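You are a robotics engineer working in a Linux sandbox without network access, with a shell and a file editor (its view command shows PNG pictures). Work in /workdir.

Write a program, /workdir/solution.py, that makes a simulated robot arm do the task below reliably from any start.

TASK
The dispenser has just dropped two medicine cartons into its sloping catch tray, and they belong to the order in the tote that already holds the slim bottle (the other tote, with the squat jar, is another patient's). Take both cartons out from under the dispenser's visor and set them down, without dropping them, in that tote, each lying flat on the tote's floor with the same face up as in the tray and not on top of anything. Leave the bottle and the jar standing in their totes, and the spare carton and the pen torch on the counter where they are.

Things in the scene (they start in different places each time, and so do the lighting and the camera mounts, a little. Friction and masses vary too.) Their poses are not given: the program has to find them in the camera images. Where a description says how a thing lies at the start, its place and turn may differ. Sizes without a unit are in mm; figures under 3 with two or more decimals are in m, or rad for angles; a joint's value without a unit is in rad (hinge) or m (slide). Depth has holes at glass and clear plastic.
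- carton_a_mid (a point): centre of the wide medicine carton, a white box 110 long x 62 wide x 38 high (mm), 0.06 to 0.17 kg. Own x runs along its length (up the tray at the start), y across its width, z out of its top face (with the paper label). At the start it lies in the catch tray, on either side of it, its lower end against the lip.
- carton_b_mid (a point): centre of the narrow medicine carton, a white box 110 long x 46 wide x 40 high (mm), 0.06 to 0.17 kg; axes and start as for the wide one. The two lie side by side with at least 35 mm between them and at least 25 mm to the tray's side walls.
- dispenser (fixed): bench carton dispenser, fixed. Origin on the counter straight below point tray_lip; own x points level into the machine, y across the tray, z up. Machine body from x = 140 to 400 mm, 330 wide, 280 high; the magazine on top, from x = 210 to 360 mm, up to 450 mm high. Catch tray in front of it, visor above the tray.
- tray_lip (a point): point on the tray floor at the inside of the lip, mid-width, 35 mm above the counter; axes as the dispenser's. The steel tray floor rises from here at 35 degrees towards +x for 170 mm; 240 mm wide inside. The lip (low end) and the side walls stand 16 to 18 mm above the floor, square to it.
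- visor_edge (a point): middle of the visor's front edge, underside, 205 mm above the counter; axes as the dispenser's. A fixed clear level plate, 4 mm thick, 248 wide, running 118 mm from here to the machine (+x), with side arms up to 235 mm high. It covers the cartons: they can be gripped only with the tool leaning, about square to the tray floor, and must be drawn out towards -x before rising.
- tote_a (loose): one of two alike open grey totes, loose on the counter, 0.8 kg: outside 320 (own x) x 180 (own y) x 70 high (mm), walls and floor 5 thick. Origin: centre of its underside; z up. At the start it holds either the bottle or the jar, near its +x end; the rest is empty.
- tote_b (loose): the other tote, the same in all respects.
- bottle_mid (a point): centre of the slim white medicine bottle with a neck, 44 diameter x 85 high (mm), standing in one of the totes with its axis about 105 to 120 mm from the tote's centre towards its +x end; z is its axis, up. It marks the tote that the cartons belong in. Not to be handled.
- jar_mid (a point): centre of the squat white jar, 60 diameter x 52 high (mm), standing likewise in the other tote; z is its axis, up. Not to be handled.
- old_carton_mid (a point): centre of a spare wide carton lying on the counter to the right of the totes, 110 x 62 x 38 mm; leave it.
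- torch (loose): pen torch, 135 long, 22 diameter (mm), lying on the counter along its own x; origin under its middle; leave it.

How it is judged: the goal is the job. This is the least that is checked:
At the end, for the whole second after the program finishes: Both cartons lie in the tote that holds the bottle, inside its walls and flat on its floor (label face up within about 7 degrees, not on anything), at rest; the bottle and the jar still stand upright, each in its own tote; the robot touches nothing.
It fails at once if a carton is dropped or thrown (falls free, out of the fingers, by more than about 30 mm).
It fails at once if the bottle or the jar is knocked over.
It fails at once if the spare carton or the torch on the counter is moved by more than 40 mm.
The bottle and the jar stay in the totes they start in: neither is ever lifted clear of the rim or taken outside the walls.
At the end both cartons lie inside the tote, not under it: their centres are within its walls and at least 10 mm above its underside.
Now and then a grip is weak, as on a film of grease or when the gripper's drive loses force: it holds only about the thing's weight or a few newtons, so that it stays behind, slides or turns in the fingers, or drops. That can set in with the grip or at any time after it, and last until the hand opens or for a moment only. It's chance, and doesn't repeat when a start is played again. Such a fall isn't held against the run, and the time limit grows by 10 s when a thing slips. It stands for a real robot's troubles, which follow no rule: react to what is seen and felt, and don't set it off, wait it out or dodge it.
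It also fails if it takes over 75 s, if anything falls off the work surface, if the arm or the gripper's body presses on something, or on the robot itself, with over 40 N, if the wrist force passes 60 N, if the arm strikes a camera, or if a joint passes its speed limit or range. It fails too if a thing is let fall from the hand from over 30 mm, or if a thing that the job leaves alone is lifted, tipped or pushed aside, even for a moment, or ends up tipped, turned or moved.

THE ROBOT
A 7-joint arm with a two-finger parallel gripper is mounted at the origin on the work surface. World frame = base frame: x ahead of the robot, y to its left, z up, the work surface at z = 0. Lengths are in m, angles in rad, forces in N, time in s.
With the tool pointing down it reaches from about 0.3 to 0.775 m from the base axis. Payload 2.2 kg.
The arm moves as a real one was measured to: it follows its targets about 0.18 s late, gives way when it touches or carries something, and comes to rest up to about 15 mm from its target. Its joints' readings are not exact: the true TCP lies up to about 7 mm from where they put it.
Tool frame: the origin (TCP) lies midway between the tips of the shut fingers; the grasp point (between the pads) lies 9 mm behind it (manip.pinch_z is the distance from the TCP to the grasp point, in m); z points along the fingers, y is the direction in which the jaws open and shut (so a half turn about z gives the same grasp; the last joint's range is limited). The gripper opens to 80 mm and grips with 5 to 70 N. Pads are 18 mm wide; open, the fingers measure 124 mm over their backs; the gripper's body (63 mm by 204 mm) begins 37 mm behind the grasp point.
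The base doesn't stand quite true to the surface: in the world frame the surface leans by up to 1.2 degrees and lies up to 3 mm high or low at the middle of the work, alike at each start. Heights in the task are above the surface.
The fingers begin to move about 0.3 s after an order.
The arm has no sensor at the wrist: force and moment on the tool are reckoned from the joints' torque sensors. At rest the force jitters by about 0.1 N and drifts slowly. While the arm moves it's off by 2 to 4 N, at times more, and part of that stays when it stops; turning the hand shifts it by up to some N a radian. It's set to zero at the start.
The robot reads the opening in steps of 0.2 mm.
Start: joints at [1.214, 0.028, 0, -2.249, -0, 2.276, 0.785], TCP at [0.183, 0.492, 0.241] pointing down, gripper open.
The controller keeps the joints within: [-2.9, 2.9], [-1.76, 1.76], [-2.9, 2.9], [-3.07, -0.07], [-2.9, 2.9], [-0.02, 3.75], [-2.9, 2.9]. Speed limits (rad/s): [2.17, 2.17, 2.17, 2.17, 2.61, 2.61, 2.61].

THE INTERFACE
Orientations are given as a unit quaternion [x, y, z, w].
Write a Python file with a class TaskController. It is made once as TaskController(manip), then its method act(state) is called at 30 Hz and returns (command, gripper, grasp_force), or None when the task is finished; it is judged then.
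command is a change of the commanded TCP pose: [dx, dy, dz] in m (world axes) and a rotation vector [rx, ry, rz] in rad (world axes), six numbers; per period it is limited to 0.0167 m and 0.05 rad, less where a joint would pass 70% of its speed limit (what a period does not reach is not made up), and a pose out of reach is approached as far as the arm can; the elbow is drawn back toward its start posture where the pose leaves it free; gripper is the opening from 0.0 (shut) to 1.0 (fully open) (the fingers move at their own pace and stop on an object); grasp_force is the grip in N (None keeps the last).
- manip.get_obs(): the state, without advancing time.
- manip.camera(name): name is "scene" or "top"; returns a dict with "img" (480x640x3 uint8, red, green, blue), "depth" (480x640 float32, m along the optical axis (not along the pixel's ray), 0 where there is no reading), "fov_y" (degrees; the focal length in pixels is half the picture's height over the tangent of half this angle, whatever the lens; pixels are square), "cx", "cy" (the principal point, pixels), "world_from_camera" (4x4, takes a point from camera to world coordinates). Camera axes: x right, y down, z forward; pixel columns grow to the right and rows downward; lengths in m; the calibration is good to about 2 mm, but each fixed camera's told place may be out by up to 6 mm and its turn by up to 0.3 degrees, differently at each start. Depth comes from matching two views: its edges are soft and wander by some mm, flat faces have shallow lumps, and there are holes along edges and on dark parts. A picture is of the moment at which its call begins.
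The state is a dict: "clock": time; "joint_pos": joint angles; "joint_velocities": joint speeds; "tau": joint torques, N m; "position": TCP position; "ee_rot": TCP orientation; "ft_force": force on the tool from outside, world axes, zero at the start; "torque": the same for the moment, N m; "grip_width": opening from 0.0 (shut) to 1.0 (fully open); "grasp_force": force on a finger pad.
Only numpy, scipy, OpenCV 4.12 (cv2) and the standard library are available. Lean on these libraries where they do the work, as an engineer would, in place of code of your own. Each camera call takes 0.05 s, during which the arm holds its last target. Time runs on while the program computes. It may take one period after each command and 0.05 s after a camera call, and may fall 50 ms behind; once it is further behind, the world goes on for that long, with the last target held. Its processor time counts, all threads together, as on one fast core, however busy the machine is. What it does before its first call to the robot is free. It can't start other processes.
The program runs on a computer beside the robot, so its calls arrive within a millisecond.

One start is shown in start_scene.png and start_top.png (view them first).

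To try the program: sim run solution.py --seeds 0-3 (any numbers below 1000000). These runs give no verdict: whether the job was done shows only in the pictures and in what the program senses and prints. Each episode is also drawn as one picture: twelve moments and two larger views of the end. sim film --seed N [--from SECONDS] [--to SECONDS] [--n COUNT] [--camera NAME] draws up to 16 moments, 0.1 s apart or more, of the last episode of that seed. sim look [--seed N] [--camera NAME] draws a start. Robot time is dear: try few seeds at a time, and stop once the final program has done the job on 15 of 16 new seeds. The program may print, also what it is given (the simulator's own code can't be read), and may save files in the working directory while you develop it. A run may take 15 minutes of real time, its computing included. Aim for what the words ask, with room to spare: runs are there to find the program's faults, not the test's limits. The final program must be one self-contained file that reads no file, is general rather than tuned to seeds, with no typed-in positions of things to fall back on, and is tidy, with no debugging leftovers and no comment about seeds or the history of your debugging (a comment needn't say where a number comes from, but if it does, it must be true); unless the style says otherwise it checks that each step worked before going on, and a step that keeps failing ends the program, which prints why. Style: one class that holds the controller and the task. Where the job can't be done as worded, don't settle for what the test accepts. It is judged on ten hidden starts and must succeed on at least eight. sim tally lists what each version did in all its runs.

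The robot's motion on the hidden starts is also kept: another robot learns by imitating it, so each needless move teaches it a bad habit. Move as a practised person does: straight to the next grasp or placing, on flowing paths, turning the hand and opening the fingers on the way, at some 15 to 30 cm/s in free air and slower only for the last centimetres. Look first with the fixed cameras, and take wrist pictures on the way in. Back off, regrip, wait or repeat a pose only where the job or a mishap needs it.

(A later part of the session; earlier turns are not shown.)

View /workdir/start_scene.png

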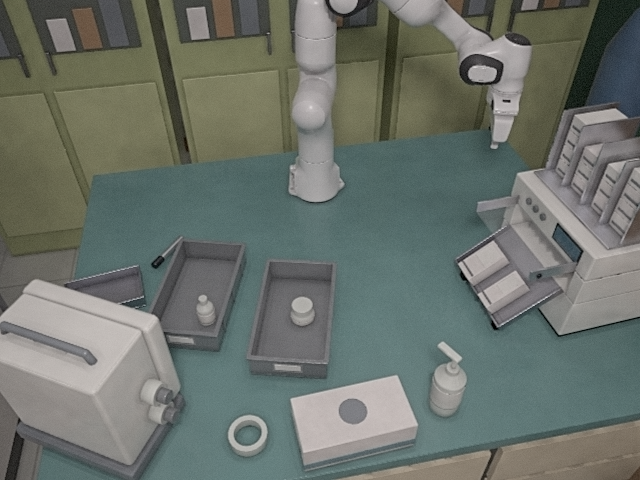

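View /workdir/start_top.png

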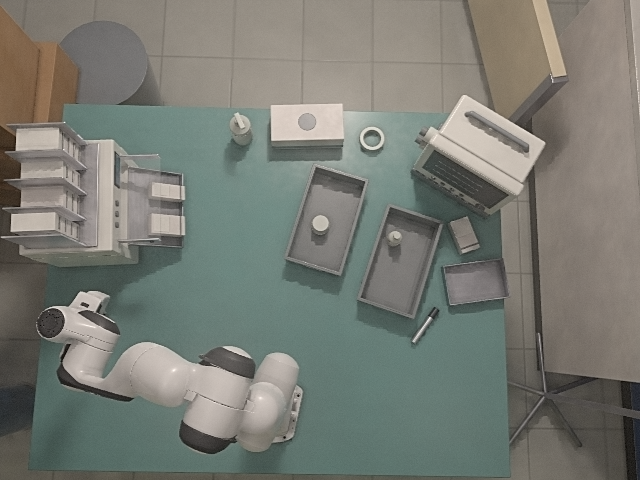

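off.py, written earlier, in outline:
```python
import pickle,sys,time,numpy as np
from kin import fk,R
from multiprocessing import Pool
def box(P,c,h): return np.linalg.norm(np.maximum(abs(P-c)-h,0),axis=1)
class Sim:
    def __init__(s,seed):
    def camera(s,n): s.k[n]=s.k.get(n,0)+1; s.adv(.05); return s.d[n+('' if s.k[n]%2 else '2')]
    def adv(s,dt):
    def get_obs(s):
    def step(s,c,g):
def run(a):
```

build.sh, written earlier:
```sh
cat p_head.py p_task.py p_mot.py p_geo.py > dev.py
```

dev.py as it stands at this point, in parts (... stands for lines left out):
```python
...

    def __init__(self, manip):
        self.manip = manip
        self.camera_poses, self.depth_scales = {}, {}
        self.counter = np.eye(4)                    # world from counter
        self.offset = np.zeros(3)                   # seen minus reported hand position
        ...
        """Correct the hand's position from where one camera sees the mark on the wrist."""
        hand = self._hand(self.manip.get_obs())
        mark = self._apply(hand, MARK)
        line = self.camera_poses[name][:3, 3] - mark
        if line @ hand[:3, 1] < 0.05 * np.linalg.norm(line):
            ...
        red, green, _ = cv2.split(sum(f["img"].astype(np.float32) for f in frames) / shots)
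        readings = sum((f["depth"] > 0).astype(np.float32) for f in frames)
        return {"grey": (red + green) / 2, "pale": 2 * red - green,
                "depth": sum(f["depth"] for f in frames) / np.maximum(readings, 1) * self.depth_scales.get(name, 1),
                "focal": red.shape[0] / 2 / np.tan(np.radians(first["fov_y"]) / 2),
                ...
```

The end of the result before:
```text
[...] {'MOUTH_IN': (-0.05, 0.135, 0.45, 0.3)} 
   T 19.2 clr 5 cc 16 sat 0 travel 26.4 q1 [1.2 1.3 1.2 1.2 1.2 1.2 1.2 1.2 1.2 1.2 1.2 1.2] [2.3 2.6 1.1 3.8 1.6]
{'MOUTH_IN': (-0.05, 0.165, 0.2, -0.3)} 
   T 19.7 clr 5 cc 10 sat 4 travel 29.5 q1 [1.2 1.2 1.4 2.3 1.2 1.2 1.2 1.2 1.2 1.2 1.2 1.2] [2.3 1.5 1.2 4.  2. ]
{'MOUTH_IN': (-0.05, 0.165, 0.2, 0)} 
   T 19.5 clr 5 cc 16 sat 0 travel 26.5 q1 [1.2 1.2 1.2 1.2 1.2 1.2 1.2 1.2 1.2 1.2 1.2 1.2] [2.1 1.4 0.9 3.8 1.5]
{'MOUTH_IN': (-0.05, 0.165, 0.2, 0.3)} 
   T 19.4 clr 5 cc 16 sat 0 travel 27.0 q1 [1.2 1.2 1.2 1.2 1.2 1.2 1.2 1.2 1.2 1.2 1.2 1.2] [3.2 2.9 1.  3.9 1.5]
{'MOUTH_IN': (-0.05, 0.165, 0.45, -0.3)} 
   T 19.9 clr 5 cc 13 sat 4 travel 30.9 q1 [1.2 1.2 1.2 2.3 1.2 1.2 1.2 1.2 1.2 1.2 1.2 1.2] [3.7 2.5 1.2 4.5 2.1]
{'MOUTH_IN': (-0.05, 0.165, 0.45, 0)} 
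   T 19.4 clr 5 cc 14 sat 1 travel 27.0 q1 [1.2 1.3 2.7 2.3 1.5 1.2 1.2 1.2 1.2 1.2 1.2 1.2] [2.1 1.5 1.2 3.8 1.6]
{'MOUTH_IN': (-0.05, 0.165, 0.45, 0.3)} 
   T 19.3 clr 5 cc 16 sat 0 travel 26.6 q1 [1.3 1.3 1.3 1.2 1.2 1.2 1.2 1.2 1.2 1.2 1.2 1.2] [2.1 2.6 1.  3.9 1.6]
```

```bash
cd /workdir; sed -i 's/^MOUTH, MOUTH_IN, CORNER = .*/MOUTH, MOUTH_IN, CORNER = (-0.05, 0.155, .25, 0),(-0.05, 0.155, .25, 0), (-0.03, 0.19, 0.25,0,0)/' p_head.py
cat > p_log.py <<'E'

_Base = TaskController
class TaskController(_Base):
    def act(self, state):
        import pickle
        if not hasattr(self, 'log'): self.log = []; self.phase = ('start', 0)
        r = super().act(state)
        if self.target is not None:
            self.log.append(dict(st=state, hand=self._hand(), target=self.target, error=self.error, phase=self.phase, cmd=r, offset=self.offset))
        if r is None:
            key = '%.5f' % self.counter[2, 3] + '_%d' % (self.dispenser[0, 3] * 1e5)
            print('KEY', key)
            pickle.dump(dict(log=self.log, end={n: self.manip.camera(n) for n in CAMERAS}, **{k: getattr(self, k, None) for k in ('cartons', 'tote', 'totes', 'tray', 'spots', 'bottle', 'dispenser', 'camera_poses', 'depth_scales', 'counter', 'looks', 'first')}), open('data/r_%s.pkl' % key, 'wb'))
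        return r
E
cat > run.sh <<'E'
sh build.sh; cat dev.py p_log.py > devlog.py
sim run devlog.py --seeds $1 > run.log
paste <(grep -oP '^seed \K\d+(?=: )' run.log) <(grep -oP 'KEY \K.*' run.log) | while read s k; do [ -n "$k" ] && mv data/r_$k.pkl data/run$s.pkl; done
grep -v -e KEY -e printed: run.log
E
cat > show.py <<'E'
import pickle,sys,numpy as np
np.set_printoptions(precision=1,suppress=True,linewidth=200,floatmode='fixed',sign=' ')
d=pickle.load(open(f'data/run{sys.argv[1]}.pkl','rb')); a,b,k=map(float,sys.argv[2:5])
for l in d['log'][::int(k)]:
    s=l['st']
    if a<=s['clock']<=b: print('%.2f %s %.1f'%(s['clock'],*l['phase']),'z%.1f'%(l['hand'][2,3]*1e3),'d',(l['hand'][:3,3]-l['target'][:3])*1e3,'e',l['error'][:3]*1e3,np.degrees(l['error'][3:]),'F',s['ft_force'],'w%.1f g%.0f'%(s['grip_width']*80,s['grasp_force']))
E
sh build.sh; OMP_NUM_THREADS=1 python3 -c "
from off import *
o=many();print(HD);print(o.min(0));print(o.mean(0));print(o.max(0))"; sh run.sh 7,12; python3 show.py 12 0 10 3
```

```text
seed T room clr cartonclr zlow eg(3) ep(2) sat q1max q3min q4min q6max q7 travel
[ 0.  16.3  3.8  9.5 24.1 70.8  0.8  0.4  0.4  2.5  0.9  0.   1.2 -0.8 -2.9  2.7  0.8 18.6]
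[15.5 19.  12.9 28.8 26.5 77.2  2.1  1.7  1.   3.9  1.5  0.1  1.2 -0.4 -2.6  3.   1.4 25.8]
[31.  22.3 19.2 31.4 30.6 82.1  5.3  3.1  2.4  6.1  3.1  1.   1.2 -0.1 -2.3  3.5  1.9 39.3]
seed 7: ran (22.77 s, 0.31 s of it while the program computed)
  peaks (forces smoothed over 0.04 s; joint_speed as a share of its limit): {'wrist_N': 5.45, 'joint_speed': 0.62}
    sight top 0.0 [0.75281748 1.93387315] 0.8 [0. 0. 0.]
    sight scene 0.0 [0.37674445 0.48232905] 0.7 [-4.77066138 -1.9593694  -1.04279039]
    plan 14.122221966848988 [74.92961755 25.49291351] {'narrow': array([ 0.00434886, -0.01132308,  1.37289103]), 'wide': array([-0.083816  ,  0.00565974,  0.99079899])}
    sight scene 1.91 [0.4556938  0.06675227] 0.5 [-4.52324773 -1.05975692 -2.41363097]
    sight scene 2.73 [-0.0276251  -0.09470828] 0.0 [-4.14421321 -0.17087824 -2.47287885]
    sight scene 8.71 [0.81097134 0.28820802] 0.5 [-4.26679132 -0.19115428 -2.35668053]
    sight scene 12.19 [ 0.08304643 -0.09126617] 0.1 [-3.86000784  1.38956552 -3.08487584]
    sight scene 13.38 [-0.33437185 -0.07184997] 0.2 [-3.82809376  1.53274885 -2.88671409]
    sight scene 18.39 [0.1805317  0.03438634] 0.0 [-4.44231399  1.03945702 -3.07843306]
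seed 12: ran (19.14 s, 0.28 s of it while the program computed)
  peaks (forces smoothed over 0.04 s; joint_speed as a share of its limit): {'wrist_N': 3.21, 'joint_speed': 0.5}
    sight top 0.0 [ 0.02252597 -1.0058165 ] 0.2 [0. 0. 0.]
    sight scene 0.0 [-0.57494376  2.264932  ] 6.3 [2.52275669 0.06254454 0.11656727]
    plan 3.9559347160012024 [39.40199559  6.3231691 ] {'narrow': array([ 0.09755443, -0.02187433, -1.36874713]), 'wide': array([-0.085584  ,  0.02042135, -1.58708598])}
    sight scene 2.44 [ 0.28923232 -0.60847244] 0.5 [ 2.38108417  1.46659355 -6.37973487]
    sight scene 2.92 [ 0.04147436 -0.23491091] 0.2 [ 1.85642007  2.06351628 -5.22564812]
    sight scene 6.84 [ 0.36636258 -0.28423196] 0.5 [ 1.50213174  2.21233426 -5.02360653]
    sight scene 9.96 [0.05815575 0.03208859] 0.0 [ 1.02954385  3.01457389 -4.78242104]
    sight scene 10.71 [0.03425303 0.09573189] 0.0 [ 1.11299873  3.08621184 -4.78210916]
    sight scene 14.82 [ 0.39248905 -0.09797084] 0.2 [ 1.29970436  3.09925637 -4.8335544 ]
seed 7 drawn, picture: /workdir/pics/film_39_7.png
seed 12 drawn, picture: /workdir/pics/film_39_12.png
2 run
0.00 in -5.0 z236.6 d [-0.6  0.8 -0.0] e [ 0.0  0.0  0.0] [ 0.0  0.0  0.0] F [ 0.0  0.0  0.0] w80.0 g0
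0.68 in -5.0 z236.6 d [-4.6  6.3 -0.3] e [ 0.0 -0.1  0.0] [-0.0  0.0  0.0] F [-0.6  0.3 -0.3] w80.0 g0
0.78 in -5.0 z236.6 d [-11.2  16.6  -0.8] e [-0.2 -1.3  0.1] [ 0.0  0.0  0.3] F [-2.0  0.6  0.5] w80.0 g0
0.88 in -5.0 z236.3 d [-18.5  30.1  -2.0] e [-0.7 -4.2  0.7] [ 0.1  0.0  0.6] F [-2.7  1.0 -1.6] w80.0 g0
0.97 in -4.9 z235.6 d [-24.8  42.1  -3.7] e [-1.5 -6.6  1.9] [ 0.3 -0.1  0.7] F [-4.1  3.3 -0.7] w74.0 g0
1.07 in -4.9 z235.8 d [-26.8  47.6  -4.6] e [-3.1 -7.2  2.6] [ 0.5 -0.2  0.7] F [-2.6  1.6  0.5] w67.2 g0
1.18 in -4.8 z237.6 d [-25.3  47.2  -3.8] e [-5.6 -5.5  1.8] [ 0.6 -0.2  0.7] F [-3.4  2.0 -0.2] w66.2 g0
1.27 in -4.7 z240.6 d [-23.4  43.8  -1.9] e [-7.6 -2.1 -0.2] [ 0.6 -0.0  0.5] F [-1.3  0.5 -0.4] w66.0 g0
1.38 in -4.6 z243.5 d [-24.1  40.6  -0.0] e [-6.9  1.1 -2.0] [ 0.5 -0.0  0.4] F [-1.9 -0.9 -0.2] w66.0 g0
1.48 in -4.6 z245.3 d [-26.8  39.1   0.7] e [-4.2  2.7 -2.7] [ 0.2 -0.1  0.3] F [-3.4  0.4 -1.2] w66.0 g0
1.57 in -4.5 z245.8 d [-29.8  38.9   0.2] e [-1.2  2.9 -2.2] [ 0.1 -0.1  0.2] F [ 0.1  0.2  1.4] w66.0 g0
1.68 in -4.4 z245.6 d [-31.7  39.1  -1.1] e [ 0.7  2.6 -1.0] [ 0.0 -0.1  0.0] F [-3.0  1.3  0.4] w66.0 g0
1.77 in -4.3 z245.2 d [-32.2  39.2  -2.5] e [ 1.2  2.6  0.4] [ 0.0 -0.1  0.0] F [-4.7  0.1 -1.1] w66.0 g0
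1.88 in -4.2 z245.0 d [-32.2  37.8  -2.5] e [ 0.8  2.7  1.6] [ 0.0 -0.1  0.0] F [-3.3  1.2  0.1] w66.0 g0
1.98 in -4.2 z246.2 d [-32.9  33.0   2.9] e [-0.1  2.4  1.3] [-0.1  0.0  0.0] F [-0.7  2.9  0.6] w66.0 g0
2.08 in -4.1 z247.1 d [-35.0  26.2  11.9] e [-0.5  1.9 -0.4] [-0.5  0.3  0.2] F [-1.3  0.9  1.7] w66.0 g0
2.17 in -4.0 z246.9 d [-39.3  17.1  24.1] e [ 1.1  2.9 -4.5] [-0.7  0.8  0.3] F [-4.1  1.3  2.4] w66.0 g0
2.27 in -3.9 z242.8 d [-45.3  10.2  34.9] e [ 4.9  3.1 -8.6] [-0.9  0.8  0.1] F [-4.1 -1.2  2.1] w66.0 g0
2.38 in -3.7 z232.9 d [-50.3   9.5  39.9] e [  9.0   0.9 -10.8] [-1.3  0.4 -0.1] F [-2.9  1.0  1.2] w66.0 g0
2.52 in -3.6 z210.1 d [-39.2   9.0  30.5] e [ 6.2 -0.9 -6.0] [-1.4  0.0 -0.0] F [-2.0 -1.3  1.8] w66.0 g0
2.62 in -3.4 z192.4 d [-35.0   4.5  25.1] e [ 4.6  0.6 -1.9] [-0.2 -0.1  0.1] F [-3.0  0.8  0.5] w66.0 g0
2.73 in -3.3 z177.5 d [-29.0  -1.1  20.7] e [ 3.1  0.7  1.1] [ 0.6 -0.2 -0.1] F [-1.9  1.3  0.2] w66.0 g0
2.83 in -3.1 z165.6 d [-20.4  -6.8  17.2] e [ 1.2 -0.5  2.1] [ 0.6 -0.2 -0.2] F [-1.3  0.1  0.0] w66.0 g0
2.92 in -3.0 z155.7 d [-10.9 -13.2  13.6] e [ 0.3 -0.9  1.7] [ 0.6 -0.3 -0.2] F [-1.7  0.6  0.1] w66.0 g0
3.08 in -2.8 z143.4 d [ -1.2 -16.5   6.8] e [-1.9  0.2  3.6] [ 0.5 -0.4 -0.3] F [-0.1 -0.4  1.2] w66.0 g0
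3.17 in -2.5 z137.8 d [ -0.1 -19.3   7.6] e [-1.6  0.9  3.7] [ 0.8 -0.5 -0.4] F [-0.9 -0.4 -0.2] w66.0 g0
3.27 in -2.3 z133.4 d [ -1.5 -16.9  10.0] e [ 0.0 -1.2  3.0] [ 0.5 -0.4 -0.4] F [-2.9  0.1  0.7] w66.0 g0
3.38 in -2.1 z128.8 d [ -2.9 -13.4  12.3] e [ 1.6 -1.8  1.3] [ 0.5 -0.2 -0.5] F [-2.1  0.4 -2.0] w66.0 g0
3.48 in -1.8 z123.3 d [ -2.9 -10.9  13.2] e [ 1.9 -0.7  0.0] [ 0.5 -0.1 -0.5] F [-2.7  0.9 -1.4] w66.0 g0
3.58 in -1.4 z117.4 d [-1.6 -9.9 12.8] e [ 0.9  1.0 -0.7] [ 0.3  0.0 -0.5] F [-1.6  0.6 -0.1] w66.0 g0
3.67 in -1.1 z111.3 d [-0.2 -8.7 11.5] e [-0.4  1.4 -1.0] [ 0.0  0.1 -0.6] F [-0.7  0.0  0.7] w66.0 g0
3.77 in -0.8 z105.4 d [ 0.2 -6.2  9.7] e [-0.8 -0.1 -0.7] [-0.2  0.1 -0.6] F [-1.7  0.6 -1.9] w66.0 g0
3.88 in -0.6 z100.0 d [ 0.0 -3.8  8.1] e [-0.5 -1.9  0.0] [-0.1  0.1 -0.6] F [-0.4  1.3 -0.6] w66.0 g0
3.98 in -0.4 z95.4 d [-0.3 -2.0  6.3] e [-0.1 -2.7  0.4] [-0.0  0.1 -0.5] F [-3.8  0.2 -0.8] w66.0 g0
4.08 in -0.2 z91.7 d [-0.2 -1.1  4.4] e [-0.1 -2.3  0.5] [ 0.0  0.1 -0.4] F [-2.6  0.7 -0.1] w66.0 g0
4.17 in -0.0 z89.0 d [ 0.2 -0.7  2.4] e [-0.4 -1.2  0.3] [ 0.0  0.1 -0.2] F [-2.8  0.3 -0.1] w66.0 g0
4.28 close 0.0 z87.2 d [ 0.8 -0.5  0.7] e [-0.9 -0.2  0.3] [-0.0  0.1 -0.1] F [-1.3  0.7 -0.5] w66.0 g0
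4.38 close 0.0 z86.4 d [ 1.1 -0.6 -0.2] e [-1.2  0.4  0.4] [-0.1  0.0 -0.0] F [-1.6  1.1 -0.8] w66.0 g0
4.47 close 0.0 z86.5 d [ 1.3 -0.2 -0.1] e [-1.3  0.2  0.1] [-0.2  0.0  0.1] F [-1.9  1.6 -0.6] w66.0 g0
4.58 close 0.0 z86.8 d [ 1.3  0.5  0.3] e [-1.3 -0.5 -0.2] [-0.3  0.1  0.1] F [-3.4  1.6 -0.8] w62.6 g0
4.67 close 0.0 z87.2 d [ 1.4  1.2  0.6] e [-1.4 -1.2 -0.6] [-0.4  0.1  0.2] F [-3.6  2.3 -1.3] w53.6 g0
4.78 carry 0.0 z87.5 d [ 1.6  1.9  0.5] e [-1.6 -1.6 -0.9] [-0.5  0.2  0.3] F [-2.7  2.7 -1.9] w45.6 g40
4.88 carry 0.0 z87.5 d [ 2.1  3.6 -2.3] e [-1.9 -1.6 -0.9] [-0.5  0.2  0.4] F [-3.6  1.2 -1.7] w45.6 g40
4.97 carry 0.0 z87.7 d [ 2.6  7.0 -7.9] e [-2.1 -1.8 -0.1] [-0.6  0.2  0.4] F [-3.2  2.9 -0.7] w45.6 g40
5.08 carry 0.0 z88.2 d [  3.3  12.0 -15.9] e [-2.5 -3.3  2.3] [-0.5  0.3  0.1] F [-3.3  3.8 -0.7] w45.6 g40
5.17 carry 0.2 z91.4 d [  5.3  16.9 -23.2] e [-4.2 -4.5  4.9] [-0.5  0.3  0.0] F [-2.4  4.2 -1.0] w45.6 g40
5.28 carry 0.4 z98.9 d [  7.6  20.9 -25.6] e [-6.2 -4.6  5.8] [-0.5  0.3 -0.0] F [-2.1  4.0 -0.8] w45.6 g40
5.38 carry 0.7 z109.2 d [  8.6  23.2 -24.1] e [-6.9 -3.0  5.3] [-0.3  0.4 -0.3] F [-2.3 -0.0 -2.1] w45.6 g40
5.47 carry 0.9 z120.1 d [  8.3  22.6 -20.9] e [-6.3  0.8  4.2] [-0.1  0.4 -0.4] F [-2.7  1.3 -1.2] w45.6 g40
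5.58 carry 1.2 z131.4 d [  8.1  20.0 -14.5] e [-5.8  4.3  1.7] [-0.1  0.5 -0.4] F [-1.2  1.8 -2.4] w45.6 g40
5.67 carry 1.4 z141.9 d [ 8.4 21.8 -8.2] e [-4.9  5.8 -1.5] [-0.2  0.5 -0.4] F [-2.4  0.2 -1.2] w45.6 g40
5.78 carry 1.7 z148.9 d [ 6.6 32.3 -4.1] e [-1.1  2.8 -3.2] [-0.5 -0.0 -0.5] F [-2.7  0.5  0.1] w45.6 g40
5.88 carry 1.9 z152.3 d [ 5.8 43.8 -1.8] e [ 2.1 -1.2 -2.5] [-0.4 -0.4 -0.5] F [-3.5  1.8 -1.0] w45.6 g40
5.97 carry 2.1 z153.2 d [ 7.8 51.0 -0.5] e [ 2.2 -3.0 -0.6] [-0.1 -0.4 -0.1] F [-0.0  3.8 -0.7] w45.6 g40
6.08 carry 2.2 z152.8 d [11.0 51.5 -0.4] e [-0.1 -1.3  0.9] [ 0.1 -0.1 -0.1] F [-2.3  2.1  0.6] w45.6 g40
6.17 carry 2.3 z152.3 d [13.6 49.1 -0.4] e [-2.4  1.7  1.4] [ 0.4  0.0  0.2] F [-2.9  1.6 -1.1] w45.6 g40
6.28 carry 2.4 z152.1 d [14.2 46.8 -0.2] e [-3.1  4.0  1.2] [ 0.5 -0.0  0.7] F [-1.8  0.1 -0.6] w45.6 g40
6.38 carry 2.5 z152.1 d [ 13.2  46.6   0.4] e [-2.1  4.2  0.6] [ 0.5 -0.1  0.9] F [ 1.1  0.0 -1.1] w45.6 g40
6.47 carry 2.6 z152.4 d [ 11.9  47.7   1.1] e [-0.8  3.1 -0.1] [ 0.4 -0.1  0.7] F [-1.8  1.4 -0.5] w45.6 g40
6.58 carry 2.7 z152.8 d [ 10.9  48.8   2.1] e [ 0.1  1.8 -1.0] [ 0.2 -0.1  0.5] F [-0.7  1.8 -1.2] w45.6 g40
6.67 carry 2.8 z153.1 d [  9.4  44.1   5.5] e [ 0.5  1.2 -1.8] [ 0.1 -0.1  0.4] F [-2.7  0.4  1.3] w45.6 g40
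6.78 carry 2.8 z152.1 d [  6.1  33.3  10.7] e [ 1.5  1.8 -2.0] [ 0.1 -0.2  0.3] F [-2.3 -0.2  1.1] w45.6 g40
6.92 carry 3.0 z143.6 d [-4.8 13.6 13.5] e [ 8.3  4.8  1.8] [-0.0 -1.0  0.3] F [-0.5 -0.0  0.1] w45.6 g40
7.03 carry 3.1 z137.2 d [-9.2  5.4 19.7] e [ 10.5   2.1   1.6] [-0.3 -1.0  0.4] F [-1.3  0.5 -0.2] w45.6 g40
7.12 carry 3.2 z130.8 d [-7.8  2.1 26.4] e [ 8.1 -0.3 -1.6] [-0.2 -0.4  0.4] F [-1.9 -0.7  0.3] w45.6 g40
7.22 carry 3.3 z122.7 d [-3.9  2.0 31.3] e [ 3.9 -1.9 -5.4] [ 0.2  0.4  0.0] F [-4.1  0.9  0.6] w45.6 g40
7.33 carry 3.5 z112.6 d [-0.3  2.7 34.2] e [ 0.2 -2.6 -8.2] [ 0.4  1.0 -0.2] F [-4.3 -0.4  1.5] w45.6 g40
7.42 carry 3.6 z99.5 d [  1.1   2.6  33.5] e [-1.2 -2.6 -8.1] [ 0.3  1.0 -0.2] F [-1.6 -0.0  0.3] w45.6 g40
7.53 carry 3.7 z84.3 d [  0.7   1.5  28.6] e [-0.8 -1.5 -5.7] [ 0.3  0.6 -0.1] F [-2.6 -0.5 -0.8] w45.6 g40
7.62 carry 3.9 z68.9 d [  0.1   0.1  21.7] e [-0.1 -0.1 -2.5] [ 0.2  0.2 -0.1] F [-2.4 -0.7  0.3] w45.6 g40
7.72 carry 4.0 z55.7 d [-0.2 -0.7 14.7] e [ 0.2  0.7  0.4] [ 0.2  0.0 -0.1] F [-3.8 -0.6 -1.0] w45.6 g40
7.83 carry 4.2 z45.7 d [ 0.2 -0.8  9.8] e [-0.2  0.8  2.0] [ 0.2 -0.1 -0.1] F [-2.1  0.0 -0.2] w45.6 g40
7.92 carry 4.4 z39.1 d [ 0.8 -0.4  7.3] e [-0.8  0.4  2.2] [ 0.2 -0.1 -0.1] F [-2.0 -1.3 -0.2] w45.6 g40
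8.03 carry 4.6 z34.9 d [ 1.4 -0.0  6.0] e [-1.4  0.0  1.2] [ 0.1 -0.0 -0.1] F [-2.3 -0.5  0.9] w45.6 g40
8.12 carry 4.9 z32.1 d [ 1.5  0.1  4.8] e [-1.5 -0.1 -0.0] [ 0.0  0.0 -0.1] F [-1.7 -0.0 -0.3] w45.6 g40
8.22 open 0.0 z29.9 d [ 1.2 -0.0  2.9] e [-1.2  0.0 -0.7] [-0.0  0.0 -0.0] F [-2.0  0.6 -1.7] w45.6 g40
8.32 open 0.0 z28.0 d [ 0.5 -0.1  1.0] e [-0.5  0.1 -0.3] [-0.1 -0.0  0.0] F [-3.5 -1.4  1.7] w45.6 g40
8.43 open 0.0 z27.9 d [ 1.0 -0.2  0.9] e [-1.0  0.2 -0.9] [-0.1  0.1  0.1] F [-2.7 -0.7  1.0] w45.6 g40
8.53 open 0.0 z27.9 d [ 1.0 -0.2  0.9] e [-1.1  0.2 -0.9] [-0.2  0.1  0.1] F [-2.1 -0.3  0.2] w45.6 g40
8.62 in -6.0 z27.8 d [ 1.0 -0.1  0.4] e [-1.0  0.1 -0.8] [-0.3  0.1  0.2] F [-2.8  0.1  0.2] w50.4 g0
8.72 in -6.0 z27.8 d [ 1.0  0.1 -3.4] e [-1.0 -0.1 -0.7] [-0.3  0.1  0.2] F [-2.2  0.4  0.1] w51.9 g0
8.82 in -6.0 z28.0 d [  1.3   0.1 -13.0] e [-1.3 -0.1  0.2] [-0.3  0.2  0.2] F [-2.2  0.0  0.1] w51.9 g0
8.93 in -6.0 z29.1 d [  1.3   0.3 -28.1] e [-1.2 -0.3  3.5] [-0.4  0.1  0.2] F [-3.4  1.2 -0.4] w51.9 g0
9.03 in -5.4 z33.8 d [  1.0   0.7 -45.9] e [-0.9 -0.7  8.6] [-0.5 -0.3 -0.1] F [-2.4  1.2 -0.1] w51.9 g0
9.12 in -4.9 z46.9 d [  2.6  -0.2 -58.2] e [-2.6  0.2 11.7] [-0.5 -0.5 -0.4] F [-2.2  0.6 -1.8] w51.9 g0
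9.22 in -4.6 z70.2 d [  3.1  -6.0 -56.0] e [-5.7  1.7 10.2] [-0.4 -0.4 -0.5] F [-2.2 -1.8 -1.7] w51.9 g0
9.32 in -4.4 z100.5 d [ -0.2 -15.5 -40.4] e [-8.0  2.6  3.6] [-0.3 -0.2 -0.4] F [-3.3 -0.7 -0.2] w51.9 g0
9.43 in -4.2 z132.1 d [ -6.1 -25.8 -17.0] e [-9.1  2.1 -7.3] [-0.3  0.8 -0.1] F [-3.3 -2.0 -1.7] w51.9 g0
9.53 in -4.0 z156.9 d [-16.1 -36.7   5.9] e [ -6.1   2.0 -17.4] [-0.0  1.7  0.1] F [-1.5 -1.0  2.1] w51.9 g0
9.62 in -3.9 z164.5 d [-29.5 -43.1  13.1] e [  3.1   1.7 -16.9] [ 0.3  1.2  0.1] F [-2.7 -1.9  2.0] w51.9 g0
9.72 in -3.8 z160.9 d [-38.7 -44.3   9.1] e [ 10.9   0.7 -10.3] [ 0.3  0.5 -0.0] F [-4.1 -1.4 -0.3] w55.3 g0
9.82 in -3.7 z155.3 d [-40.5 -43.8   3.0] e [12.6 -0.1 -4.0] [ 0.4  0.1 -0.1] F [-2.2 -0.6 -1.9] w64.3 g0
9.93 in -3.6 z151.3 d [-37.2 -43.5  -1.4] e [ 9.4 -0.4  0.5] [ 0.4 -0.0 -0.1] F [-2.2  2.2  0.6] w74.2 g0
```

View /workdir/pics/film_39_12.png

View /workdir/pics/film_39_7.png

```bash
cd /workdir; python3 show.py 7 2 11 4; python3 show.py 7 18.5 22 3;  python3 show.py 12 15 17.6 3
```

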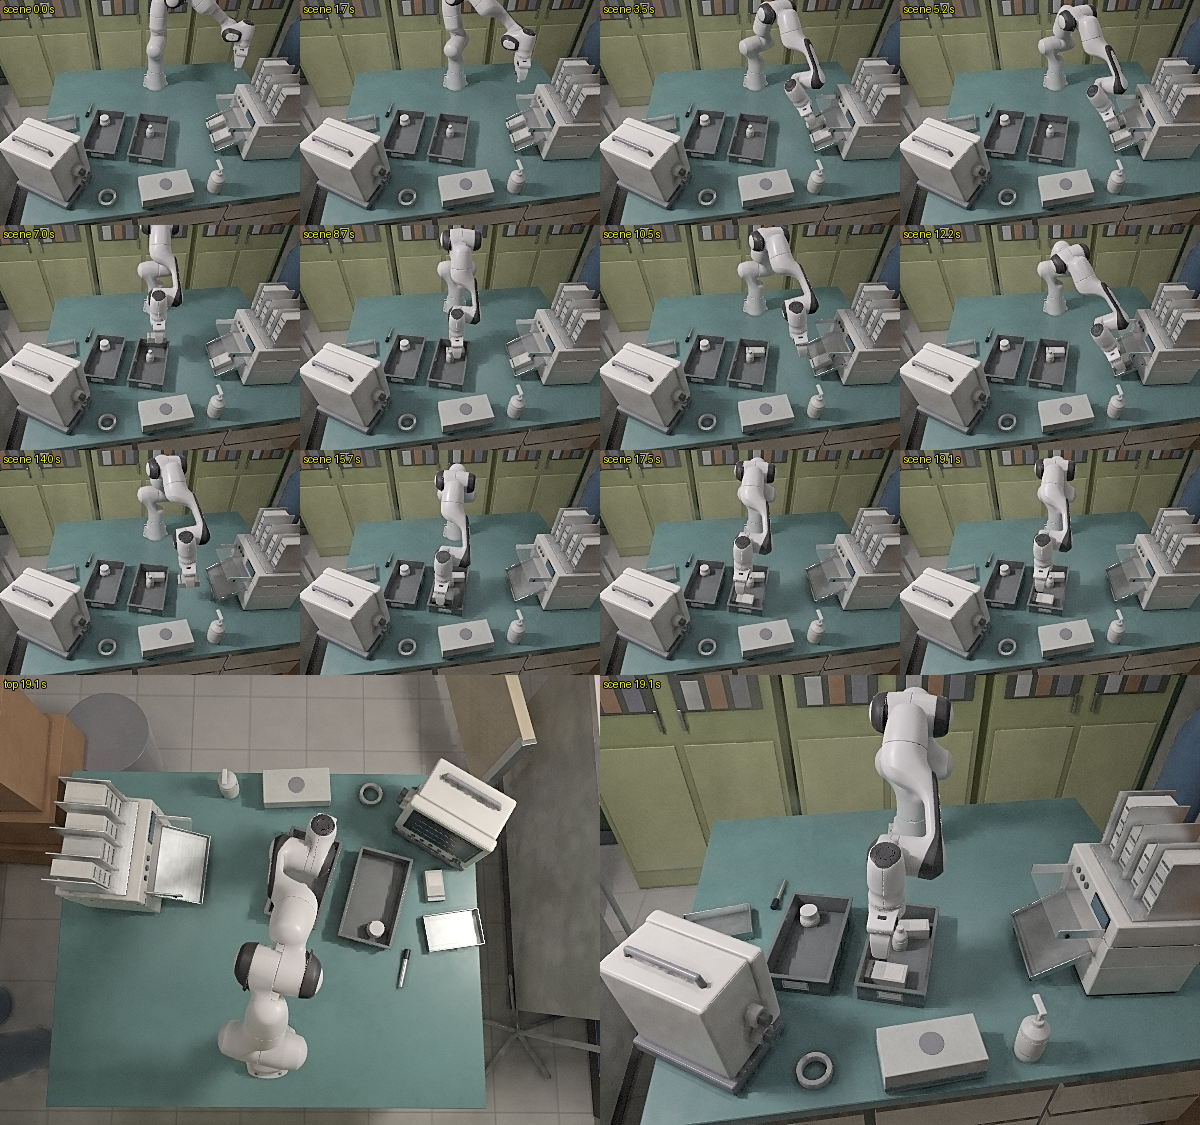

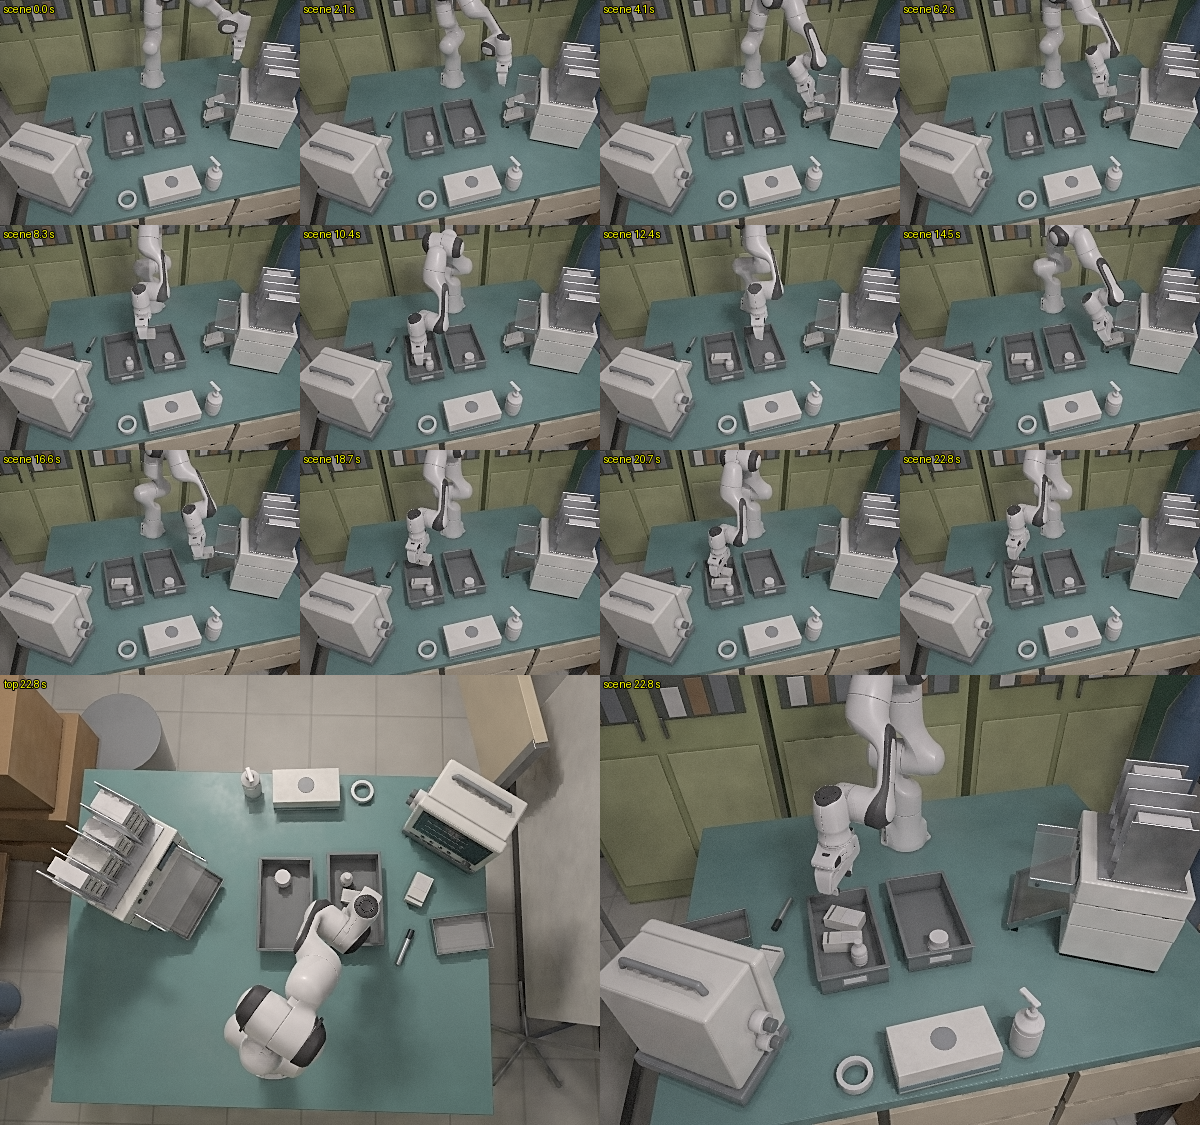

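```text
2.12 in -3.3 z178.5 d [-31.6   7.0  18.8] e [ 6.9  5.1  4.1] [ 0.4 -0.6  0.1] F [-1.0 -0.2  0.2] w66.0 g0
2.26 in -3.2 z167.1 d [-20.4   0.5  14.3] e [ 4.9  1.8  0.3] [-0.6 -0.8  0.3] F [ 1.4  0.8  1.0] w66.0 g0
2.39 in -3.1 z160.2 d [-7.4 -3.1 10.6] e [ 0.6  1.3 -4.0] [-1.0 -0.2  0.5] F [-0.1 -1.7  1.6] w66.0 g0
2.52 in -3.1 z155.6 d [-2.2 -3.1  8.5] e [-2.0  0.3 -4.4] [-0.8  0.3  0.2] F [-2.3 -0.0  1.8] w66.0 g0
2.66 in -3.0 z150.8 d [-2.6 -2.3  6.0] e [-0.9 -1.3 -2.3] [-0.5  0.3 -0.1] F [-0.6 -0.2  1.4] w66.0 g0
2.84 in -3.0 z145.8 d [-1.4 -4.2  3.0] e [-1.2  0.1 -0.3] [-0.3  0.2 -0.2] F [ 0.6 -0.5  2.1] w66.0 g0
2.98 in -2.9 z144.1 d [-1.7 -5.7  3.5] e [-1.1  0.5 -0.5] [ 0.0  0.1 -0.3] F [-0.7 -1.6  0.9] w66.0 g0
3.11 in -2.8 z142.7 d [-5.2 -3.5  4.6] e [ 2.0 -2.6 -1.1] [-0.2  0.0 -0.5] F [-0.2 -1.9  0.1] w66.0 g0
3.24 in -2.7 z139.9 d [-8.1 -3.5  4.8] e [ 4.6 -3.2 -0.7] [ 0.1 -0.0 -0.4] F [-0.9 -1.5  2.2] w66.0 g0
3.38 in -2.5 z136.4 d [-7.5 -7.9  5.4] e [ 3.3 -0.2  0.2] [ 0.4 -0.2 -0.1] F [-1.1 -2.8  1.7] w66.0 g0
3.51 in -2.3 z132.9 d [ -5.7 -13.4   8.5] e [ 0.4  3.1  0.1] [ 0.3 -0.3  0.2] F [-1.2 -3.8  2.3] w66.0 g0
3.64 in -2.0 z128.9 d [ -5.0 -14.9  13.6] e [-0.8  3.7 -1.2] [-0.1 -0.3  0.2] F [-1.9 -2.2  0.8] w66.0 g0
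3.77 in -1.5 z122.5 d [ -4.8 -10.2  15.2] e [ 0.2  1.5 -2.7] [-0.3 -0.2 -0.2] F [-0.1 -4.4 -0.4] w66.0 g0
3.91 in -1.1 z113.4 d [-5.2 -4.8 12.6] e [ 1.8 -1.7 -2.1] [-0.1  0.0 -0.7] F [-1.9 -2.7  3.1] w66.0 g0
4.04 in -0.8 z103.9 d [-5.0 -1.7  8.5] e [ 2.2 -3.7  0.2] [ 0.2  0.1 -0.8] F [-0.3 -1.3 -0.1] w66.0 g0
4.17 in -0.5 z96.2 d [-2.7 -2.3  5.3] e [ 0.4 -2.2  1.9] [ 0.4  0.1 -0.5] F [-1.9 -3.5  1.2] w66.0 g0
4.31 in -0.2 z91.3 d [ 0.9 -3.8  3.1] e [-2.5  0.8  1.9] [ 0.3  0.1 -0.1] F [-1.2 -3.3  2.7] w66.0 g0
4.44 in 0.0 z88.5 d [ 2.5 -2.8  1.1] e [-3.2  1.5  1.1] [ 0.2  0.2  0.0] F [ 0.6 -1.9  1.3] w66.0 g0
4.58 close 0.0 z87.0 d [ 1.1  0.4 -0.4] e [-1.2 -0.7  0.8] [ 0.1  0.1 -0.2] F [-1.0 -0.9  2.1] w66.0 g0
4.71 close 0.0 z86.6 d [-0.8  2.5 -0.8] e [ 0.8 -2.5  0.8] [-0.0 -0.0 -0.3] F [ 0.0  0.0  2.0] w66.0 g0
4.84 close 0.0 z86.6 d [-0.3  1.8 -0.8] e [ 0.3 -1.8  0.8] [-0.1 -0.1 -0.1] F [ 0.3 -0.3  3.4] w62.6 g0
4.97 close 0.0 z86.6 d [ 1.2  0.1 -0.8] e [-1.1 -0.1  0.8] [-0.1 -0.0  0.1] F [-0.4 -1.8  2.2] w50.4 g0
5.11 carry 0.0 z86.6 d [ 2.3  0.7 -2.8] e [-1.6  0.5  0.8] [-0.0  0.0  0.1] F [ 0.4 -1.0  2.8] w45.6 g40
5.24 carry 0.0 z86.6 d [ 4.3  4.6 -9.8] e [-1.9  0.0  1.8] [-0.0  0.0  0.1] F [ 0.4  0.1  3.2] w45.6 g40
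5.38 carry 0.0 z87.9 d [  8.4  10.2 -20.5] e [-3.8 -1.4  5.1] [ 0.2  0.1  0.3] F [-0.7  0.5  1.0] w45.6 g40
5.51 carry 0.4 z94.1 d [ 14.0  15.3 -28.0] e [-7.0 -1.9  8.4] [ 0.6  0.4  0.4] F [-1.5  1.5 -1.5] w45.6 g40
5.64 carry 0.6 z107.1 d [ 16.7  16.2 -25.0] e [-8.4 -0.4  8.2] [ 0.9  0.3  0.3] F [ 1.6 -0.3 -2.1] w45.6 g40
5.78 carry 0.8 z122.2 d [ 12.6   9.3 -14.8] e [-6.3  2.7  5.0] [ 1.0  0.1 -0.2] F [ 0.2 -1.2 -1.2] w45.6 g40
5.91 carry 0.9 z135.7 d [ 5.9  8.0 -4.5] e [-1.6  0.5 -1.1] [ 0.0  0.2 -0.5] F [-0.2 -1.4  1.3] w45.6 g40
6.04 carry 1.0 z142.7 d [ 1.7  7.0 -0.0] e [ 1.9  0.0 -4.2] [-0.4  0.0 -0.4] F [ 0.4 -1.8  1.0] w45.6 g40
6.17 carry 1.1 z143.9 d [ 0.5  5.5 -1.0] e [ 2.5  1.7 -2.5] [-0.2 -0.2 -0.2] F [-0.0  0.4 -1.8] w45.6 g40
6.31 carry 1.2 z143.3 d [ 0.7  5.8 -3.6] e [ 1.8  2.3  0.4] [ 0.1 -0.3 -0.0] F [-1.2  0.3  0.9] w45.6 g40
6.44 carry 1.3 z143.6 d [ 0.3  9.1 -5.4] e [ 1.8  0.9  2.3] [ 0.2 -0.4  0.0] F [-0.2 -1.2  0.6] w45.6 g40
6.58 carry 1.5 z145.8 d [-0.2 15.1 -5.4] e [ 1.7 -1.2  2.1] [ 0.1 -0.4 -0.1] F [-0.1 -0.8  0.3] w45.6 g40
6.71 carry 1.7 z149.2 d [-1.9 25.9 -4.4] e [ 1.5 -2.2  0.8] [-0.2 -0.4 -0.1] F [ 1.1  1.1 -2.0] w45.6 g40
6.84 carry 2.0 z152.4 d [-7.5 43.0 -2.1] e [ 0.8 -1.9  0.1] [-0.3 -0.4  0.0] F [ 0.2  2.0 -1.3] w45.6 g40
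6.97 carry 2.1 z154.7 d [-11.2  50.2   0.6] e [-0.3 -0.8 -0.6] [-0.2 -0.1 -0.1] F [-1.0  0.9 -0.1] w45.6 g40
7.11 carry 2.1 z156.0 d [-12.2  50.5   2.1] e [-0.3 -0.0 -1.7] [-0.0 -0.1  0.8] F [ 0.6 -1.5  0.3] w45.6 g40
7.24 carry 2.2 z156.9 d [-11.6  49.0   3.4] e [-0.9  1.5 -2.9] [ 0.0  0.1  1.0] F [ 0.1 -0.3 -1.1] w45.6 g40
7.38 carry 2.3 z157.8 d [-11.0  48.8   4.6] e [-1.5  1.7 -4.1] [-0.2  0.6  0.9] F [-2.1 -0.1  1.9] w45.6 g40
7.51 carry 2.3 z157.0 d [-14.8  50.0   4.1] e [ 2.3  0.5 -3.6] [-0.4  0.4  0.5] F [-2.3  0.7 -0.5] w45.6 g40
7.64 carry 2.4 z157.3 d [-16.6  51.9   4.7] e [ 4.1 -1.4 -4.3] [-0.6  0.4  0.3] F [ 1.2  0.9 -0.3] w45.6 g40
7.78 carry 2.5 z157.2 d [-15.7  52.8   4.9] e [ 3.2 -2.3 -4.5] [-0.5  0.6  0.2] F [ 1.0  0.2  0.3] w45.6 g40
7.91 carry 2.5 z155.8 d [-14.3  52.7   3.9] e [ 1.8 -2.2 -3.4] [-0.4  0.5  0.2] F [-1.8  1.5 -2.0] w45.6 g40
8.04 carry 2.6 z153.9 d [-13.3  52.2   2.3] e [ 0.9 -1.7 -1.8] [-0.1  0.4  0.2] F [ 1.1 -1.8 -1.6] w45.6 g40
8.18 carry 2.7 z152.6 d [-12.9  51.6   1.3] e [ 0.4 -1.1 -0.8] [ 0.0  0.2  0.3] F [-1.7  0.3 -2.0] w45.6 g40
8.31 carry 2.7 z152.2 d [-13.0  50.9   1.3] e [ 0.6 -0.4 -0.8] [ 0.2  0.1  0.5] F [-1.6  0.5  1.1] w45.6 g40
8.44 carry 2.8 z152.5 d [-13.5  50.2   1.9] e [ 1.0  0.3 -1.4] [ 0.3  0.0  0.4] F [ 0.4  0.7 -0.5] w45.6 g40
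8.57 carry 2.8 z152.7 d [-14.0  47.4   3.2] e [ 1.9  1.4 -1.9] [ 0.6 -0.2  0.2] F [-1.1  0.3 -0.9] w45.6 g40
8.71 carry 2.9 z151.6 d [-11.4  37.2   8.4] e [ 2.4  2.1 -2.3] [ 0.6 -0.3  0.1] F [ 0.5  0.2 -1.3] w45.6 g40
8.89 carry 3.0 z145.6 d [-3.7 16.9 16.5] e [-0.3  1.4 -0.9] [ 0.5 -0.4 -0.2] F [-0.1 -0.5 -1.4] w45.6 g40
9.03 carry 3.1 z136.9 d [  1.8   6.1  24.8] e [-3.0 -1.2 -1.3] [ 0.3 -0.5 -0.4] F [-0.4  0.9  0.2] w45.6 g40
9.16 carry 3.3 z120.6 d [  1.8   1.8  25.9] e [-1.8 -1.5 -0.0] [-0.1 -0.7 -0.4] F [-0.4  1.6  0.7] w45.6 g40
9.29 carry 3.5 z98.4 d [-1.2  1.2 21.1] e [ 1.3 -1.2  4.9] [-0.4 -1.3 -0.3] F [-1.3 -0.2  0.0] w45.6 g40
9.43 carry 3.7 z78.0 d [-1.9  1.1 16.5] e [ 2.0 -1.1  8.0] [-0.3 -1.2 -0.3] F [-0.6  0.9 -0.8] w45.6 g40
9.56 carry 3.8 z63.6 d [-0.6  1.1 14.4] e [ 0.7 -1.1  5.8] [-0.0 -0.6 -0.3] F [-0.2  2.3 -1.9] w45.6 g40
9.69 carry 4.0 z55.0 d [  1.3   0.6  14.5] e [-1.3 -0.6  0.3] [ 0.2  0.0 -0.2] F [-1.5 -1.1  0.3] w45.6 g40
9.82 carry 4.3 z49.6 d [ 4.0 -0.8 15.5] e [-4.1  0.9 -4.7] [ 0.2  0.6 -0.2] F [-0.2 -0.4  0.0] w45.6 g40
9.96 carry 4.6 z42.7 d [ 4.3 -1.4 13.2] e [-4.4  1.4 -5.3] [ 0.1  0.6 -0.0] F [ 0.8  1.2  0.5] w45.6 g40
10.09 carry 4.9 z34.2 d [ 2.6 -0.9  6.9] e [-2.7  0.9 -2.4] [-0.1  0.4  0.1] F [-1.8  0.8 -0.7] w45.6 g40
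10.22 open 0.0 z27.7 d [ 1.5  0.1  0.7] e [-1.5 -0.1  0.7] [-0.3  0.3  0.1] F [-4.4  3.0 12.2] w45.6 g40
10.36 open 0.0 z28.2 d [ 2.6 -0.4  1.2] e [-2.6  0.4 -1.0] [-0.2  0.5  0.1] F [-0.9 -0.2  0.7] w45.6 g40
10.49 open 0.0 z28.0 d [ 2.8 -0.4  1.0] e [-2.8  0.4 -1.0] [-0.3  0.5 -0.2] F [-1.6  2.2  2.6] w45.6 g40
10.62 in -6.0 z27.7 d [ 2.9 -0.2 -0.6] e [-2.9  0.2 -0.6] [-0.4  0.5 -0.4] F [-0.0  1.2 -0.2] w51.2 g0
10.76 in -6.0 z27.5 d [ 2.4 -0.9 -9.4] e [-2.4  0.9  0.1] [-0.3  0.5 -0.7] F [-1.2  0.1 -0.1] w51.9 g0
10.89 in -6.0 z29.8 d [  2.4  -1.4 -27.4] e [-2.4  1.4  2.8] [-0.1  0.3 -0.5] F [-0.1  1.4  0.0] w51.9 g0
18.51 carry 3.0 z148.8 d [  3.0  21.2  13.6] e [ 0.1  2.9 -1.7] [ 0.1  0.3  0.3] F [-0.1 -0.9 -2.0] w61.3 g40
18.61 carry 3.0 z145.2 d [  2.2  10.2  21.5] e [-0.6  2.5 -2.7] [ 0.0  0.2  0.5] F [ 0.6 -2.3 -0.5] w61.3 g40
18.71 carry 3.1 z138.4 d [  0.7   2.0  27.8] e [-0.2  2.3 -3.9] [ 0.1 -0.1  0.3] F [ 0.9 -1.6  1.2] w61.3 g40
18.81 carry 3.3 z126.5 d [-0.8  0.3 28.9] e [ 0.8  0.3 -3.2] [ 0.1 -0.6 -0.1] F [ 0.2 -0.5  1.1] w61.3 g40
18.91 carry 3.4 z110.8 d [-1.0  2.2 26.1] e [ 1.0 -2.2 -0.1] [-0.1 -1.0 -0.3] F [-2.3 -3.1 -0.2] w61.3 g40
19.01 carry 3.5 z94.6 d [-0.4  3.7 22.8] e [ 0.5 -3.7  3.1] [-0.1 -0.9 -0.3] F [-0.8 -0.5 -1.5] w61.3 g40
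19.11 carry 3.7 z80.9 d [  0.5   3.1  20.5] e [-0.5 -3.2  3.7] [ 0.1 -0.5 -0.3] F [ 1.4 -1.5 -0.7] w61.3 g40
19.21 carry 3.8 z70.7 d [  2.0   0.9  19.7] e [-2.0 -0.9  1.4] [ 0.3 -0.1 -0.2] F [ 0.7  0.2 -0.9] w61.3 g40
19.31 carry 3.9 z62.1 d [ 2.4 -1.1 18.4] e [-2.4  1.1 -1.2] [ 0.3  0.1 -0.2] F [ 1.5 -0.2 -0.1] w61.3 g40
19.41 carry 4.1 z53.7 d [ 1.8 -1.9 15.3] e [-1.8  1.9 -2.2] [ 0.2  0.1 -0.1] F [ 0.4 -0.5 -0.2] w61.3 g40
19.51 carry 4.3 z45.7 d [ 1.1 -1.6 12.0] e [-1.1  1.6 -1.5] [ 0.1  0.0 -0.1] F [-0.2 -0.2 -1.8] w61.3 g40
19.61 carry 4.5 z38.7 d [ 0.8 -0.8  8.6] e [-0.8  0.8 -0.3] [ 0.1 -0.0 -0.1] F [-2.2  0.7 -0.9] w61.3 g40
19.71 carry 4.7 z33.3 d [ 0.8 -0.3  5.3] e [-0.8  0.3  0.6] [ 0.0 -0.1 -0.2] F [ 0.4 -0.7 -1.4] w61.3 g40
19.81 carry 5.0 z29.5 d [ 0.9 -0.1  2.5] e [-0.9  0.1  0.9] [ 0.0 -0.0 -0.1] F [ 0.1 -0.6 -1.8] w61.3 g40
19.91 open 0.0 z27.5 d [ 1.0 -0.3  0.5] e [-1.0  0.3  0.8] [-0.0  0.0 -0.1] F [-0.5  0.4  1.9] w61.3 g40
20.01 open 0.0 z27.6 d [ 1.5 -0.8  0.6] e [-1.5  0.8 -0.3] [-0.0  0.2 -0.0] F [-0.9  0.2  2.2] w61.3 g40
20.11 open 0.0 z27.6 d [ 1.7 -1.0  0.6] e [-1.7  1.0 -0.6] [-0.1  0.3  0.1] F [ 0.1  0.0  1.9] w61.3 g40
20.21 open 0.0 z27.6 d [ 1.9 -1.1  0.6] e [-1.9  1.1 -0.6] [-0.2  0.3  0.1] F [ 0.5 -0.1  1.6] w62.6 g0
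20.31 open 0.0 z27.5 d [ 1.9 -0.9 -0.8] e [-1.9  0.9 -0.5] [-0.2  0.4  0.2] F [ 0.8  0.1  0.3] w67.2 g0
20.41 open 0.0 z27.4 d [ 1.8 -0.9 -6.2] e [-1.8  0.9 -0.2] [-0.3  0.4  0.2] F [ 0.3 -0.7  0.5] w67.9 g0
20.51 open 0.0 z27.9 d [  2.1  -1.0 -17.8] e [-2.1  0.9  1.3] [-0.2  0.4  0.0] F [ 0.8 -1.0  1.3] w67.9 g0
20.61 open 0.0 z29.7 d [  1.7  -0.1 -34.6] e [-1.6  0.1  5.5] [-0.4  0.1 -0.2] F [ 0.5 -0.4 -0.3] w67.9 g0
20.71 open 0.0 z37.3 d [  2.0  -0.5 -50.6] e [-1.9  0.4  9.9] [-0.6 -0.1 -0.4] F [-1.3 -0.7 -1.9] w67.9 g0
20.81 open 0.0 z54.4 d [  3.6  -2.9 -58.4] e [-3.4  2.9 11.0] [-0.5 -0.3 -0.4] F [ 0.3  1.0 -2.6] w67.9 g0
20.91 open 0.0 z80.7 d [  5.6  -5.2 -51.0] e [-5.5  5.2  7.6] [-0.4 -0.2 -0.3] F [-1.5  1.0 -2.1] w67.9 g0
21.01 open 0.0 z111.3 d [  6.3  -5.4 -32.6] e [-6.3  5.4  0.2] [-0.3 -0.0 -0.2] F [-1.0 -0.2  0.4] w67.9 g0
21.11 open 0.0 z137.9 d [  4.6  -3.0 -11.7] e [-4.7  3.0 -7.6] [-0.2  0.3 -0.1] F [ 1.2 -1.7  0.8] w67.9 g0
21.21 open 0.0 z154.4 d [ 0.9  0.4  4.4] e [ -1.1  -0.4 -11.9] [-0.1  0.5 -0.0] F [ 0.5 -2.0  2.9] w67.9 g0
21.31 open 0.0 z159.5 d [-2.4  2.9  9.5] e [  2.2  -2.9 -11.1] [-0.1  0.5  0.0] F [-0.5 -0.2  0.5] w67.9 g0
15.07 carry 3.1 z139.1 d [-0.9  4.9 26.4] e [ 0.8  0.2 -3.4] [-0.1  0.1  0.1] F [-2.6 -1.7 -1.0] w61.3 g40
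15.18 carry 3.3 z128.6 d [  0.2   2.9  28.9] e [-0.2 -1.8 -3.2] [-0.2 -0.1  0.0] F [-4.3  1.0 -0.8] w61.3 g40
15.28 carry 3.4 z114.7 d [  0.7   3.6  28.0] e [-0.7 -3.6 -2.0] [-0.1 -0.2 -0.1] F [-3.4 -0.2  0.2] w61.3 g40
15.38 carry 3.5 z99.5 d [  0.9   4.2  25.8] e [-0.9 -4.2  0.2] [-0.0 -0.2 -0.2] F [-3.0  1.2  0.1] w61.3 g40
15.47 carry 3.6 z85.1 d [  0.8   3.8  23.0] e [-0.8 -3.8  1.7] [ 0.1 -0.2 -0.2] F [-1.1  0.9  0.4] w61.3 g40
15.57 carry 3.8 z72.2 d [  0.5   2.5  19.8] e [-0.5 -2.5  1.8] [ 0.1 -0.2 -0.1] F [-2.8  1.0 -1.0] w61.3 g40
15.68 carry 3.9 z61.3 d [  0.2   0.9  16.5] e [-0.2 -0.9  1.2] [ 0.1 -0.1  0.0] F [-1.6  2.3  0.9] w61.3 g40
15.78 carry 4.1 z52.3 d [ 0.1 -0.0 13.2] e [-0.1  0.0  0.5] [ 0.0 -0.1  0.1] F [-4.1  0.7 -1.5] w61.3 g40
15.88 carry 4.3 z45.0 d [ 0.4 -0.0 10.7] e [-0.4  0.0  0.2] [-0.0 -0.0  0.2] F [-4.0 -0.0 -2.7] w61.3 g40
15.97 carry 4.5 z39.4 d [ 0.7  0.4  8.7] e [-0.7 -0.4 -0.1] [-0.1 -0.0  0.2] F [-3.5  1.2 -0.1] w61.3 g40
16.07 carry 4.7 z34.8 d [ 0.9  0.8  6.6] e [-0.9 -0.8 -0.3] [-0.1  0.0  0.1] F [-3.3  0.4 -0.0] w61.3 g40
16.18 carry 4.9 z31.3 d [ 1.0  0.9  4.2] e [-1.0 -0.9 -0.4] [-0.1  0.0  0.1] F [-2.2  0.1  0.4] w61.3 g40
16.27 open 0.0 z28.7 d [ 0.9  0.6  1.7] e [-0.9 -0.6 -0.2] [-0.2  0.0  0.2] F [-0.4 -0.3  0.6] w61.3 g40
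16.38 open 0.0 z28.1 d [ 1.0 -0.1  1.1] e [-1.0  0.1 -0.8] [-0.1  0.1  0.2] F [-0.9 -0.4  0.9] w61.3 g40
16.48 open 0.0 z28.0 d [ 0.9 -0.4  1.0] e [-0.9  0.4 -0.9] [-0.2  0.1  0.3] F [-1.6  0.7  0.6] w61.3 g40
16.57 open 0.0 z28.0 d [ 0.9 -0.5  1.0] e [-0.9  0.5 -1.0] [-0.2  0.1  0.2] F [-1.6  0.6  0.9] w62.6 g0
16.68 open 0.0 z28.2 d [ 1.2 -0.7 -0.1] e [-1.2  0.7 -1.2] [-0.2  0.1  0.2] F [-2.0  0.6  1.9] w67.2 g0
16.77 open 0.0 z28.5 d [ 1.6 -0.9 -5.2] e [-1.6  0.9 -1.3] [-0.1  0.2  0.1] F [-1.4  1.0  2.2] w67.9 g0
16.88 open 0.0 z29.9 d [  2.5  -1.2 -15.7] e [-2.5  1.2 -0.8] [ 0.0  0.3 -0.1] F [-2.6  0.6  0.4] w67.9 g0
16.98 open 0.0 z33.3 d [  2.5  -1.2 -30.9] e [-2.5  1.2  1.9] [ 0.1  0.1 -0.3] F [-2.7  0.5 -1.1] w67.9 g0
17.07 open 0.0 z41.3 d [  2.7  -1.1 -46.6] e [-2.6  1.1  5.9] [ 0.1 -0.1 -0.5] F [-3.6  1.0 -3.5] w67.9 g0
17.18 open 0.0 z57.8 d [  4.4  -1.1 -55.0] e [-4.3  1.1  7.6] [ 0.0 -0.1 -0.6] F [-1.9 -0.4 -4.1] w67.9 g0
17.27 open 0.0 z83.1 d [  6.6  -1.0 -48.6] e [-6.5  1.0  5.2] [-0.1 -0.0 -0.5] F [-1.8 -1.3 -2.6] w67.9 g0
17.38 open 0.0 z112.7 d [  7.4  -0.6 -31.2] e [-7.4  0.6 -1.2] [-0.2  0.2 -0.3] F [-1.2  1.4  0.7] w67.9 g0
17.48 open 0.0 z138.5 d [  5.4  -0.1 -11.1] e [-5.5  0.1 -8.3] [-0.2  0.3 -0.1] F [-1.6 -0.1  0.6] w67.9 g0
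17.57 open 0.0 z154.2 d [ 1.7  0.4  4.2] e [ -1.8  -0.4 -11.7] [-0.2  0.2 -0.1] F [-2.1 -0.8  1.9] w67.9 g0
```

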